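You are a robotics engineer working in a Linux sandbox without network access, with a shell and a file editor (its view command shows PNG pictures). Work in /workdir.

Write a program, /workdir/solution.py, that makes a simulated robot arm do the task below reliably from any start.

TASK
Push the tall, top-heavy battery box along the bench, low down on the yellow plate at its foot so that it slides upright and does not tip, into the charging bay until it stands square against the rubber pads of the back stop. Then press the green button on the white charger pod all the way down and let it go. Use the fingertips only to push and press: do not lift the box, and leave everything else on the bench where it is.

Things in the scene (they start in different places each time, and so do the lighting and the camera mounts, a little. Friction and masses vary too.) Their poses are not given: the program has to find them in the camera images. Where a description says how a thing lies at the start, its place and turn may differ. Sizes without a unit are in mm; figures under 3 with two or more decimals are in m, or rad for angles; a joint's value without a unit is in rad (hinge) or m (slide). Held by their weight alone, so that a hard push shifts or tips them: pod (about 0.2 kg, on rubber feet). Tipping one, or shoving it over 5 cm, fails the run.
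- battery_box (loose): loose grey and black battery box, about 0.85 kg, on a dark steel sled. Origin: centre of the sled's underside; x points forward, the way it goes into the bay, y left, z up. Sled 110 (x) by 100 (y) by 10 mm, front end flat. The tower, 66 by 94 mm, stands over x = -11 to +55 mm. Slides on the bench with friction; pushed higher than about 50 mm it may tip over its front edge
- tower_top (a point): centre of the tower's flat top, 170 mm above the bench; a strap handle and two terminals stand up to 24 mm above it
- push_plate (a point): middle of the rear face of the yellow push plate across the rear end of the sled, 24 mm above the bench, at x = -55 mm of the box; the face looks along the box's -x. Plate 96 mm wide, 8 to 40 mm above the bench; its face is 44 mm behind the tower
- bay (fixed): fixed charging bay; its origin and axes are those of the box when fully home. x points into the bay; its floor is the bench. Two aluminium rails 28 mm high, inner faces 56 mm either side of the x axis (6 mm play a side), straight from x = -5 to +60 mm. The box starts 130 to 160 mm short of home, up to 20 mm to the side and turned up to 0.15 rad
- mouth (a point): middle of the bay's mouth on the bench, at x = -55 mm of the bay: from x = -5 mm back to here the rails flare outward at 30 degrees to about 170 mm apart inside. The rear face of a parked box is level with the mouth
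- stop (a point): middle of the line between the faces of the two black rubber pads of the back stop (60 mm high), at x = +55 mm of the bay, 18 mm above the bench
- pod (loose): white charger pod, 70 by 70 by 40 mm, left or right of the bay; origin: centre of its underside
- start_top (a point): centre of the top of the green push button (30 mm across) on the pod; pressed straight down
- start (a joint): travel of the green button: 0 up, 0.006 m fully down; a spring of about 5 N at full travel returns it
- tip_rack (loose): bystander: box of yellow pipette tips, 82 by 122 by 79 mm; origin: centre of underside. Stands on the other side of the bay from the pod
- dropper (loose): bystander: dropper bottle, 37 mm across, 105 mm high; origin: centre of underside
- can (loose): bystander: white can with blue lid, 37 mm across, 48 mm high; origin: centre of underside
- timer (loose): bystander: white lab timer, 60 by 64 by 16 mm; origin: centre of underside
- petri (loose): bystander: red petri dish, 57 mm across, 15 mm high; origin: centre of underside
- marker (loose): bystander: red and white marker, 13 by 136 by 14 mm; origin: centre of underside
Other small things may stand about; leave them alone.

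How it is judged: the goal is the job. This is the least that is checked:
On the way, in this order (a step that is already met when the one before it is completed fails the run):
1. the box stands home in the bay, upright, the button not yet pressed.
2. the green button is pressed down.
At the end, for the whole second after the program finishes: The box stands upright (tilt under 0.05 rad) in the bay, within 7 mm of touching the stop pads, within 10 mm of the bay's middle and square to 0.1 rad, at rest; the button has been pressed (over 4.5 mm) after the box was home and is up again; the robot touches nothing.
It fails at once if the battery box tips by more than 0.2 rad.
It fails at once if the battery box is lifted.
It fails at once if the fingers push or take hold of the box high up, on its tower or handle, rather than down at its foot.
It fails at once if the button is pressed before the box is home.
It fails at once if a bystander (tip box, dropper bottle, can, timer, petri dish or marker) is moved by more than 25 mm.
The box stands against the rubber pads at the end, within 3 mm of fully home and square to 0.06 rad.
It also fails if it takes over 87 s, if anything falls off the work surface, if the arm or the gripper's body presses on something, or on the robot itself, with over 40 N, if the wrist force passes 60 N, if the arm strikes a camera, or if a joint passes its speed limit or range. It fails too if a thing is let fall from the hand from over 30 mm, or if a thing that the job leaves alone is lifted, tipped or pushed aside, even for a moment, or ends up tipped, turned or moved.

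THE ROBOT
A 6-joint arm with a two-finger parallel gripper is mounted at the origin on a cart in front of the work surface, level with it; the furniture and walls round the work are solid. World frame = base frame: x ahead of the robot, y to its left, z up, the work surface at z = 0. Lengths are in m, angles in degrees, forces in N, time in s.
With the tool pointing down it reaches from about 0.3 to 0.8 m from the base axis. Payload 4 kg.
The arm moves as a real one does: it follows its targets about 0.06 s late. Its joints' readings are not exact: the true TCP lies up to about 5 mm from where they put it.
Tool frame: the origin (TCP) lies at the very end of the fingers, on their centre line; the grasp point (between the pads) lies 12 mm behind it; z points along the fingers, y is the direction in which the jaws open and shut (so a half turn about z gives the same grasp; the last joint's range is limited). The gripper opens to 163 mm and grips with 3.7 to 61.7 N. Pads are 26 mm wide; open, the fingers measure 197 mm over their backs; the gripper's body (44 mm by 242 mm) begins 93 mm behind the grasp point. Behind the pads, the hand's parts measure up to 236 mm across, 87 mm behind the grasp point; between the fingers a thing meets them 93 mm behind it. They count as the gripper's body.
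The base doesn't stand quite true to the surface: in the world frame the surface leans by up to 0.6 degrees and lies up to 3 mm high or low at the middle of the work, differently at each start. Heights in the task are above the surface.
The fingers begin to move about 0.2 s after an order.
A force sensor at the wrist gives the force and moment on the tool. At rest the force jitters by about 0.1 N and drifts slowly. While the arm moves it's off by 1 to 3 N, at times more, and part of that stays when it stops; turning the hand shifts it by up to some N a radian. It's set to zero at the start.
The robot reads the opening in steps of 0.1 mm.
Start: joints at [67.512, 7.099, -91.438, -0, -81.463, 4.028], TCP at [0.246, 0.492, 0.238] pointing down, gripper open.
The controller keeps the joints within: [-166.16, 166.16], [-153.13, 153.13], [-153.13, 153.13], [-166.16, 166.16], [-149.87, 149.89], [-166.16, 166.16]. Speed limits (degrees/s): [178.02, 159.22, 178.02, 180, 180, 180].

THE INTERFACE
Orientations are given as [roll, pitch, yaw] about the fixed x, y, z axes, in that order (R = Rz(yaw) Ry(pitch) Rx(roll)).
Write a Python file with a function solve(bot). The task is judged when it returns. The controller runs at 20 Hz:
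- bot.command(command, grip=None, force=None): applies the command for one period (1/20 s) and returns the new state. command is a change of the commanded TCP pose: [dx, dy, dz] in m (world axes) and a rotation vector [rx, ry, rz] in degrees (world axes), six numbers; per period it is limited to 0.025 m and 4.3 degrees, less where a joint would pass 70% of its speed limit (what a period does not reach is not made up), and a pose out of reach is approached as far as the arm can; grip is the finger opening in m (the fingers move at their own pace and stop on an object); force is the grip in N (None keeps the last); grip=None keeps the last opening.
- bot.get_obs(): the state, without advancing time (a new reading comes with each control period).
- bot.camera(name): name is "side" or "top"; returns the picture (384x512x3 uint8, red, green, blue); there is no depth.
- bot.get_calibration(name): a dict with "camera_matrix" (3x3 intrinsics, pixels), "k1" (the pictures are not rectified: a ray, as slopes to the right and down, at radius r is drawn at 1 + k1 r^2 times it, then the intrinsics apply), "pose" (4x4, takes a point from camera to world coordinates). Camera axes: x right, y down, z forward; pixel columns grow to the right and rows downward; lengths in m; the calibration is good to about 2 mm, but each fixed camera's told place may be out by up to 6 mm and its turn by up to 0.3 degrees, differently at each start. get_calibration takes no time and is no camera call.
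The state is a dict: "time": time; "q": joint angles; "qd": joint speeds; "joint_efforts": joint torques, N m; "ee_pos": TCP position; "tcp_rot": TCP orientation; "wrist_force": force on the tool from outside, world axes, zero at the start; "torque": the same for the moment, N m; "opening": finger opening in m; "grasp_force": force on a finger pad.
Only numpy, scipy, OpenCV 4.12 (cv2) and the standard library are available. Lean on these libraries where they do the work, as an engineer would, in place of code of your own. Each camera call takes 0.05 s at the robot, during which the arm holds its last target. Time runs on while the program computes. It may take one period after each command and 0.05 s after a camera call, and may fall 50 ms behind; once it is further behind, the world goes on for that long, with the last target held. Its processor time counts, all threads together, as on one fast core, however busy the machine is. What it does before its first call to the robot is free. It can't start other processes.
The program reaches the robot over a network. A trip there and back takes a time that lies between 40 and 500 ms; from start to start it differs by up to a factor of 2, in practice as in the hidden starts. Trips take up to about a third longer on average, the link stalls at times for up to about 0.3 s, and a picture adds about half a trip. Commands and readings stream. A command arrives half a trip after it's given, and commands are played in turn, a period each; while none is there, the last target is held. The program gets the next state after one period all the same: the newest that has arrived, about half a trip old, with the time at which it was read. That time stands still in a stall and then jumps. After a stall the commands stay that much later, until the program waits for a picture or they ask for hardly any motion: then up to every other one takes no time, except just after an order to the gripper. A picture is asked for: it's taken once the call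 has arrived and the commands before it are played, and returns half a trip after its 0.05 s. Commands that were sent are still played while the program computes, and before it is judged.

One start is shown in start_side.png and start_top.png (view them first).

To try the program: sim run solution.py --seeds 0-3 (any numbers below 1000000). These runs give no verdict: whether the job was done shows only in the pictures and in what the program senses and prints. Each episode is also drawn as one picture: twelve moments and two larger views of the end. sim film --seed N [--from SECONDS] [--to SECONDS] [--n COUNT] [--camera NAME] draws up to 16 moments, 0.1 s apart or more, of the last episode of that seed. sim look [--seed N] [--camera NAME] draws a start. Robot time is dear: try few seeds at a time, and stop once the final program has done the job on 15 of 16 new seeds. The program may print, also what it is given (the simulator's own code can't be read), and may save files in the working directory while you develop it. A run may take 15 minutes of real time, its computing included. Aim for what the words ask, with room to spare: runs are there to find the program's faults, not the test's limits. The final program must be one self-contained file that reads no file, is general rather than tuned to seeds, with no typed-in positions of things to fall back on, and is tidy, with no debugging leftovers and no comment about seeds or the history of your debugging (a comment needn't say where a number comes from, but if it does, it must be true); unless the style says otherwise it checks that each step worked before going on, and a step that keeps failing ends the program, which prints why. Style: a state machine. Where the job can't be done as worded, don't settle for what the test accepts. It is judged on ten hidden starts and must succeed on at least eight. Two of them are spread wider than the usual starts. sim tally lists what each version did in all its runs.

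View /workdir/start_side.png

View /workdir/start_top.png

```bash
cd /workdir; ls -la; sim --help; sim run --help; sim look --help; sim film --help; nproc; python3 -V
```

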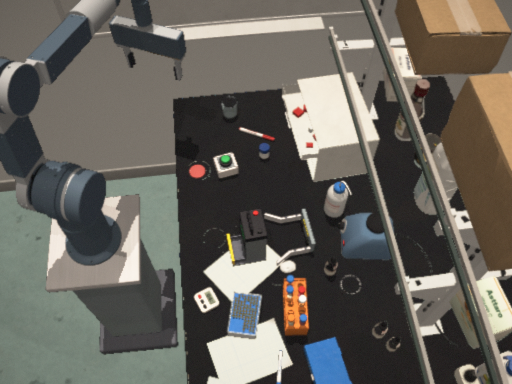

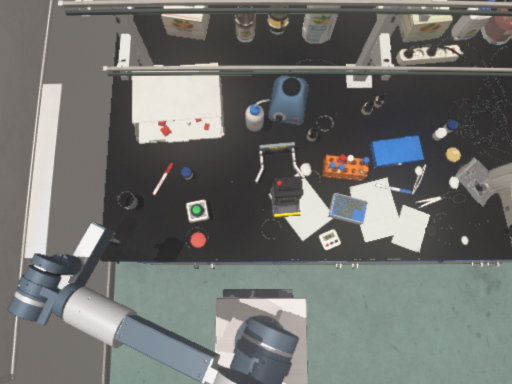

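```text
total 536
drwxr-xr-x  3 agent agent   4096 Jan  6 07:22 .
drwxr-xr-x 23 root  root    4096 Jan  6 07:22 ..
drwxr-xr-x  2 agent agent   4096 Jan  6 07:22 pics
-rw-r--r--  1 agent agent 303910 Jan  1  1970 start_side.png
-rw-r--r--  1 agent agent 226456 Jan  1  1970 start_top.png
usage: sim [-h] {run,look,film,tally} ...

positional arguments:
  {run,look,film,tally}

options:
  -h, --help            show this help message and exit
usage: sim run [-h] [--seeds SEEDS] [--film] program

positional arguments:
  program

options:
  -h, --help     show this help message and exit
  --seeds SEEDS
  --film
usage: sim look [-h] [--seed SEED] [--camera CAMERA]

options:
  -h, --help       show this help message and exit
  --seed SEED
  --camera CAMERA
usage: sim film [-h] [--seed SEED] [--from START] [--to STOP] [--n N]
                [--camera CAMERA]

options:
  -h, --help       show this help message and exit
  --seed SEED
  --from START
  --to STOP
  --n N
  --camera CAMERA
4
Python 3.13.15
```

```bash
cd /workdir; mkdir -p data; cat > probe.py <<'E'
import numpy as np, cv2, pickle, time, os
def solve(bot):
    o=bot.get_obs(); print(o)
    d={}
    for n in ('side','top'):
        d[n]=bot.camera(n); d[n+'_cal']=bot.get_calibration(n); d[n+'2']=bot.camera(n)
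        print(d[n+'_cal'], bot.get_obs()['time'])
    k=len(os.listdir('/workdir/data'))
    pickle.dump(d,open('/workdir/data/p%02d.pkl'%k,'wb'))
E
sim run probe.py --seeds 0-1; ls data pics; sim look --seed 2; sim tally
```

```text
seed 0: ran (2.41 s)
  peaks (forces smoothed over 0.04 s; joint_speed as a share of its limit): {'wrist_N': 0.03, 'joint_speed': 0.0}
  printed:
    {'time': 0.0, 'q': array([ 6.75113864e+01,  7.12460986e+00, -9.15035164e+01,  2.89961709e-03,
           -8.14631167e+01,  4.02719848e+00]), 'qd': array([ 0.03262552, -0.02180991, -0.08301851, -0.04028424, -0.02248403,
           -0.01994973]), 'joint_efforts': array([ 7.46080065e-03, -2.87876518e+01,  2.34968672e+01, -9.05052546e-01,
           -1.61262544e-02,  2.03574845e-02]), 'ee_pos': array([0.24532481, 0.49167701, 0.23767117]), 'tcp_rot': array([1.79996452e+02, 9.12190993e-02, 6.34837524e+01]), 'wrist_force': array([0., 0., 0.]), 'torque': array([-3.21823265e-05, -4.52815616e-04,  2.73912875e-04]), 'grasp_force': 0.0, 'opening': 0.163308}
    {'camera_matrix': array([[506.44308573,   0.        , 253.99488601],
           [  0.        , 506.44308573, 192.46705339],
           [  0.        ,   0.        ,   1.        ]]), 'k1': -0.1266359039580028, 'pose': array([[ 0.98622999, -0.14818235,  0.07343298,  0.40650206],
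           [-0.164664  , -0.8385901 ,  0.51928066, -0.79096143],
           [-0.01536805, -0.52422193, -0.851443  ,  1.46493208],
           [ 0.        ,  0.        ,  0.        ,  1.        ]])} 0.475
    {'camera_matrix': array([[434.02708327,   0.        , 250.16968873],
           [  0.        , 434.02708327, 187.75248721],
           [  0.        ,   0.        ,   1.        ]]), 'k1': -0.055517842474319574, 'pose': array([[-0.00369281, -0.9784405 ,  0.2064959 ,  0.24061229],
           [-0.99998301,  0.00454438,  0.00364974,  0.04690998],
           [-0.00450944, -0.20647892, -0.97844066,  1.5624856 ],
           [ 0.        ,  0.        ,  0.        ,  1.        ]])} 1.0333
seed 1: ran (2.89 s)
  peaks (forces smoothed over 0.04 s; joint_speed as a share of its limit): {'wrist_N': 0.03, 'joint_speed': 0.0}
  printed:
    {'time': 0.0, 'q': array([ 6.75119072e+01,  7.12429065e+00, -9.15040693e+01,  2.62362842e-03,
           -8.14631547e+01,  4.02806289e+00]), 'qd': array([-0.01445478,  0.01052528, -0.03077894,  0.00137504,  0.0454326 ,
            0.06031529]), 'joint_efforts': array([ -0.19427912, -37.03715518,  23.57254107,  -0.91144377,
             0.06412136,   0.04722302]), 'ee_pos': array([0.24532036, 0.49167502, 0.23766963]), 'tcp_rot': array([1.79996159e+02, 9.14708692e-02, 6.34834497e+01]), 'wrist_force': array([0., 0., 0.]), 'torque': array([0.00524839, 0.00349873, 0.00197765]), 'grasp_force': 0.0, 'opening': 0.163308}
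    {'camera_matrix': array([[506.44308573,   0.        , 253.99488601],
           [  0.        , 506.44308573, 192.46705339],
           [  0.        ,   0.        ,   1.        ]]), 'k1': -0.1266359039580028, 'pose': array([[ 0.99040597, -0.12627184,  0.05613764,  0.43617899],
           [-0.13742408, -0.85732949,  0.49608545, -0.77698611],
           [-0.01451317, -0.49904066, -0.86645703,  1.49119715],
           [ 0.        ,  0.        ,  0.        ,  1.        ]])} 0.6833
    {'camera_matrix': array([[434.02708327,   0.        , 250.16968873],
           [  0.        , 434.02708327, 187.75248721],
           [  0.        ,   0.        ,   1.        ]]), 'k1': -0.055517842474319574, 'pose': array([[-0.01897208, -0.98402365,  0.17702406,  0.25300471],
           [-0.99981597,  0.01816842, -0.00615978,  0.04576809],
           [ 0.00284512, -0.17710835, -0.98418725,  1.55744319],
           [ 0.        ,  0.        ,  0.        ,  1.        ]])} 1.4833
2 run
data:
p00.pkl
p01.pkl

pics:
picture: /workdir/pics/look_1.png
version 1, probe.py: 2 runs, on seeds 0-1; peak wrist force 0 N, highest fall 0 mm, largest shift of a thing to be left alone 0 mm
The program as it stands hasn't run.
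```

```bash
cd /workdir; ls -la pics; python3 -c "
import cv2;print(cv2.imread('pics/look_1.png').shape)"
cat > viz.py <<'E'
import numpy as np, cv2, pickle, sys
def proj(cal,P):
    T=np.linalg.inv(cal['pose']);p=P@T[:3,:3].T+T[:3,3];s=p[...,:2]/p[...,2:]
    s=s*(1+cal['k1']*(s**2).sum(-1,keepdims=True));K=cal['camera_matrix']
    return s*[K[0,0],K[1,1]]+K[:2,2]
if __name__=='__main__':
  for k in (0,1):
    d=pickle.load(open('data/p%02d.pkl'%k,'rb'))
    a=cv2.resize(d['top'][100:270,150:380],None,fx=5,fy=5,interpolation=cv2.INTER_CUBIC)
    b=cv2.resize(d['side'][130:330,150:380],None,fx=5,fy=5,interpolation=cv2.INTER_CUBIC)
    cv2.imwrite('pics/z%d.png'%k,np.vstack([a,b])[...,::-1])
    print(np.std(d['top'].astype(float)-d['top2']))
E
python3 viz.py
```

View /workdir/pics/look_1.png

View /workdir/pics/z0.png

View /workdir/pics/z1.png

```text
total 308
drwxr-xr-x 2 agent agent   4096 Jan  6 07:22 .
drwxr-xr-x 4 agent agent   4096 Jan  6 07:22 ..
-rw-r--r-- 1 agent agent 306889 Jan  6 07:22 look_1.png
(384, 512, 3)
0.6775651705355162
0.694667240584637
```

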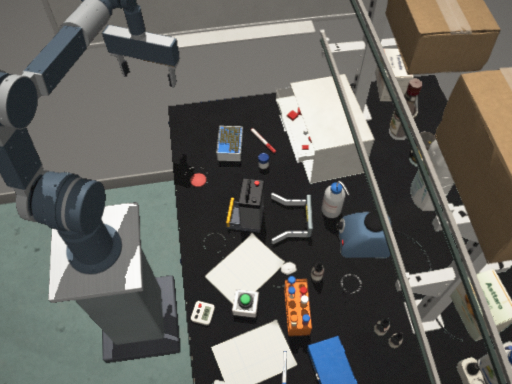

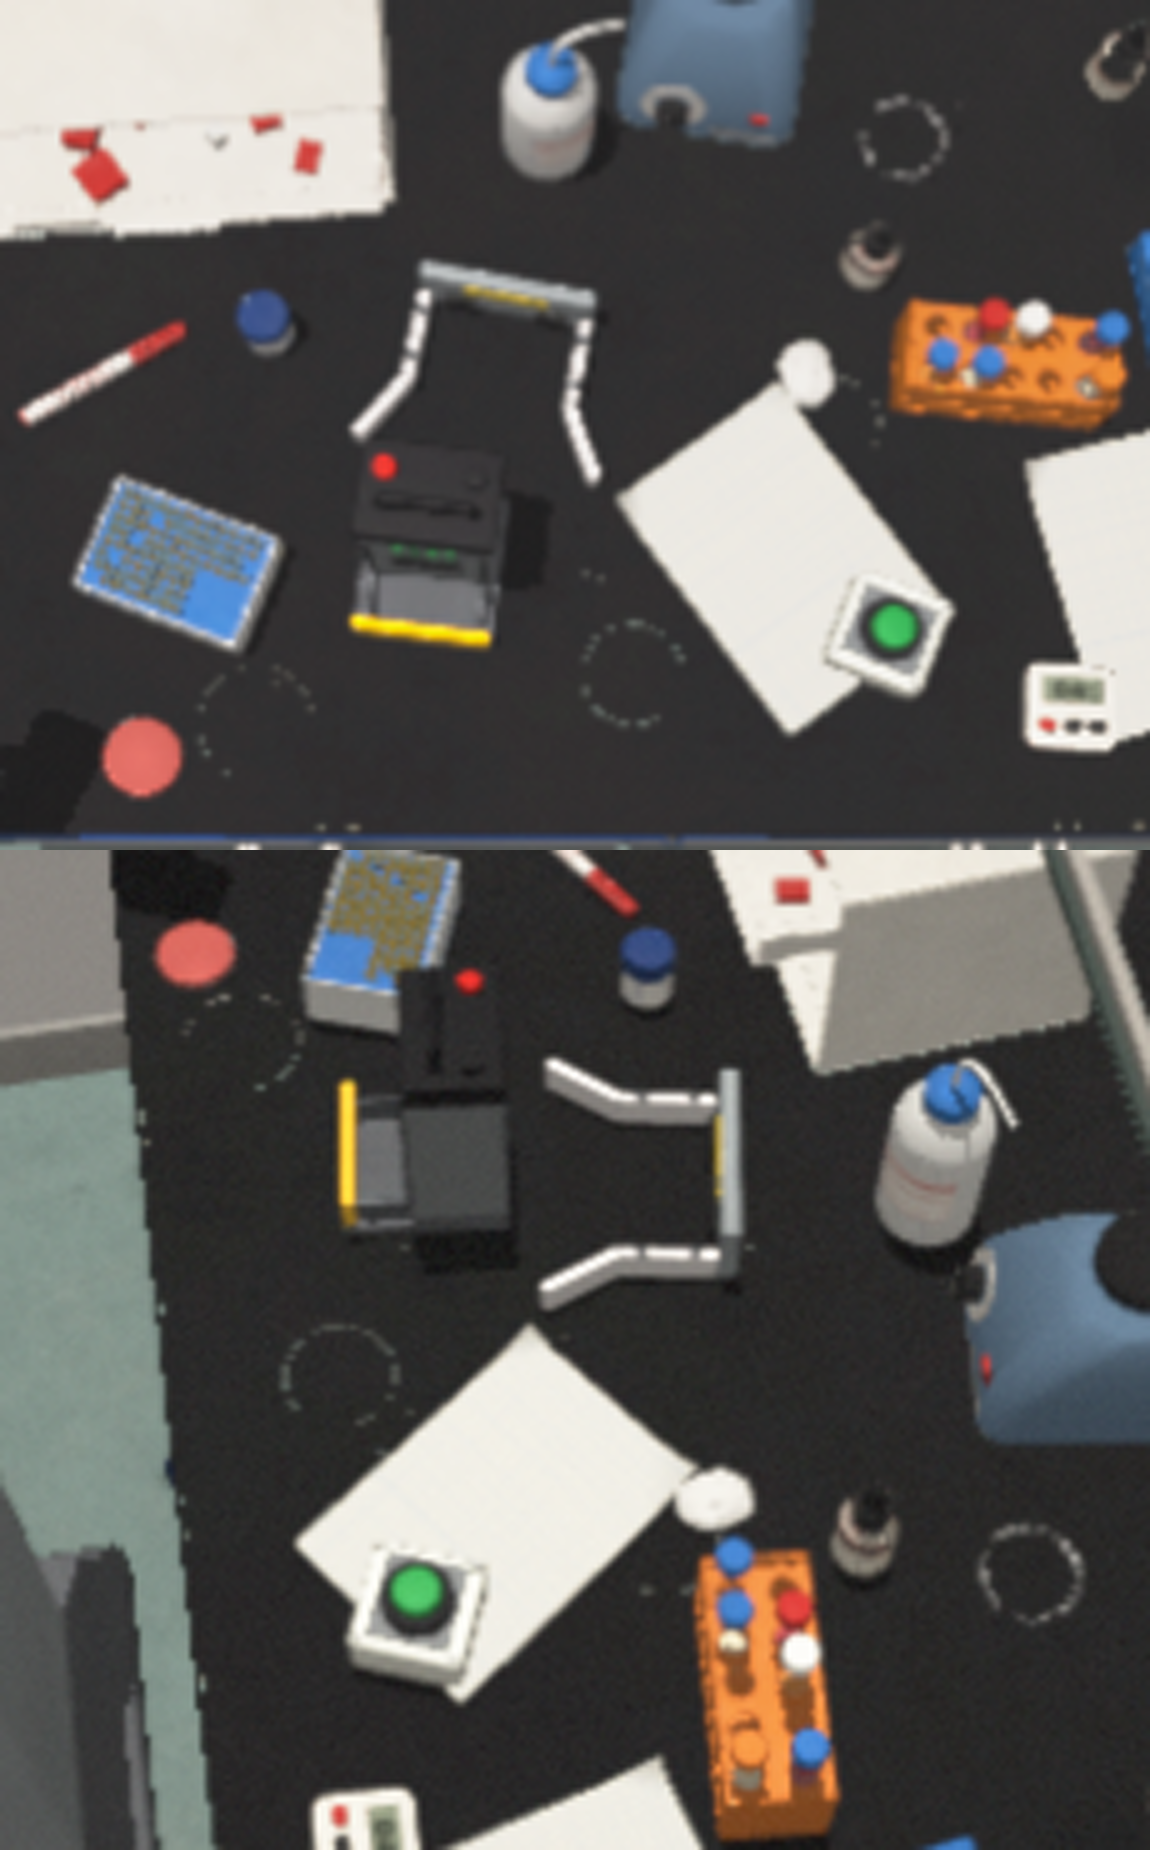

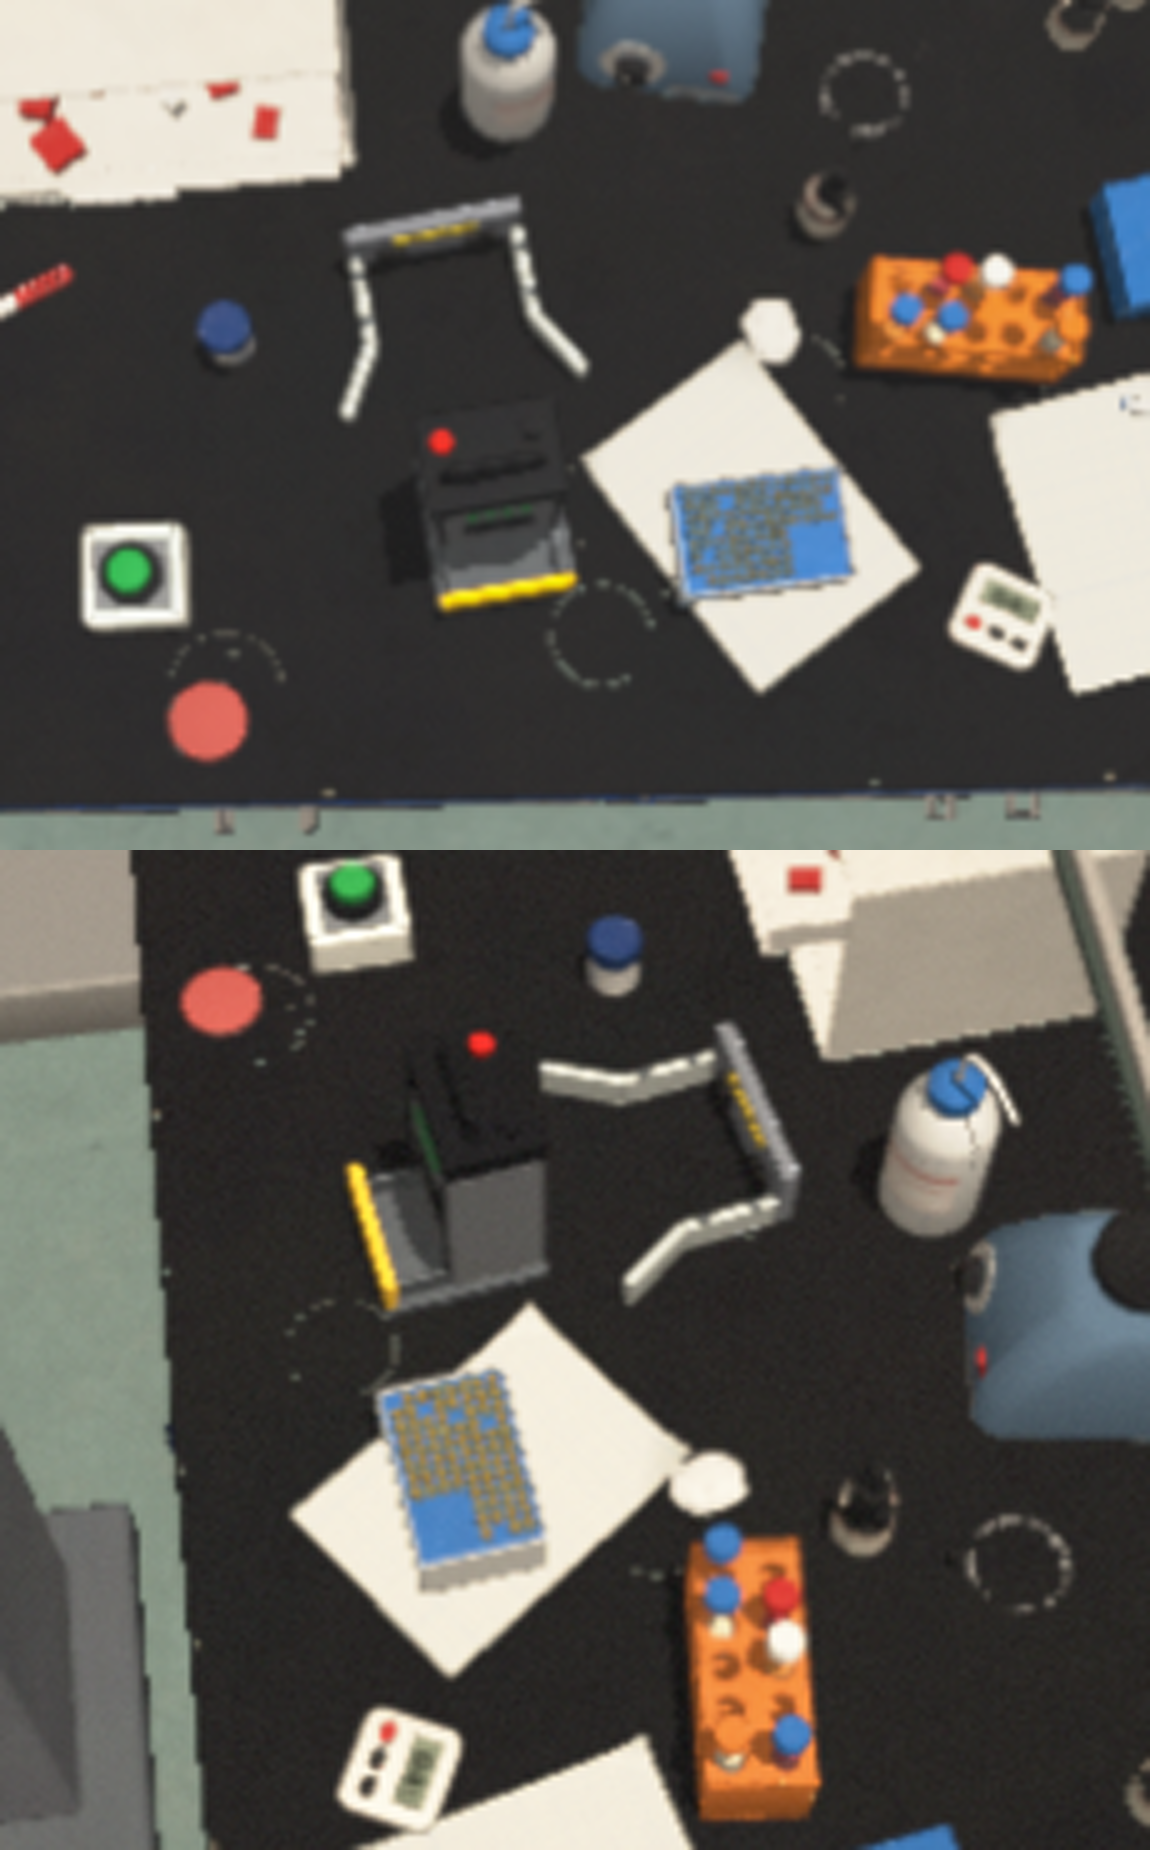

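```bash
cd /workdir; mkdir -p looks; for s in $(seq 2 25); do for c in top side; do f=$(sim look --seed $s --camera $c | sed 's/picture: //'); mv $f looks/${c}_$s.png; done; done
python3 -c "
import cv2,numpy as np
ims=[cv2.resize(cv2.imread('looks/top_%d.png'%s)[110:270,160:370],None,fx=2,fy=2,interpolation=cv2.INTER_CUBIC) for s in range(2,26)]
cv2.imwrite('pics/m.png',np.vstack([np.hstack(ims[i:i+4]) for i in range(0,24,4)]))"
```

View /workdir/pics/m.png

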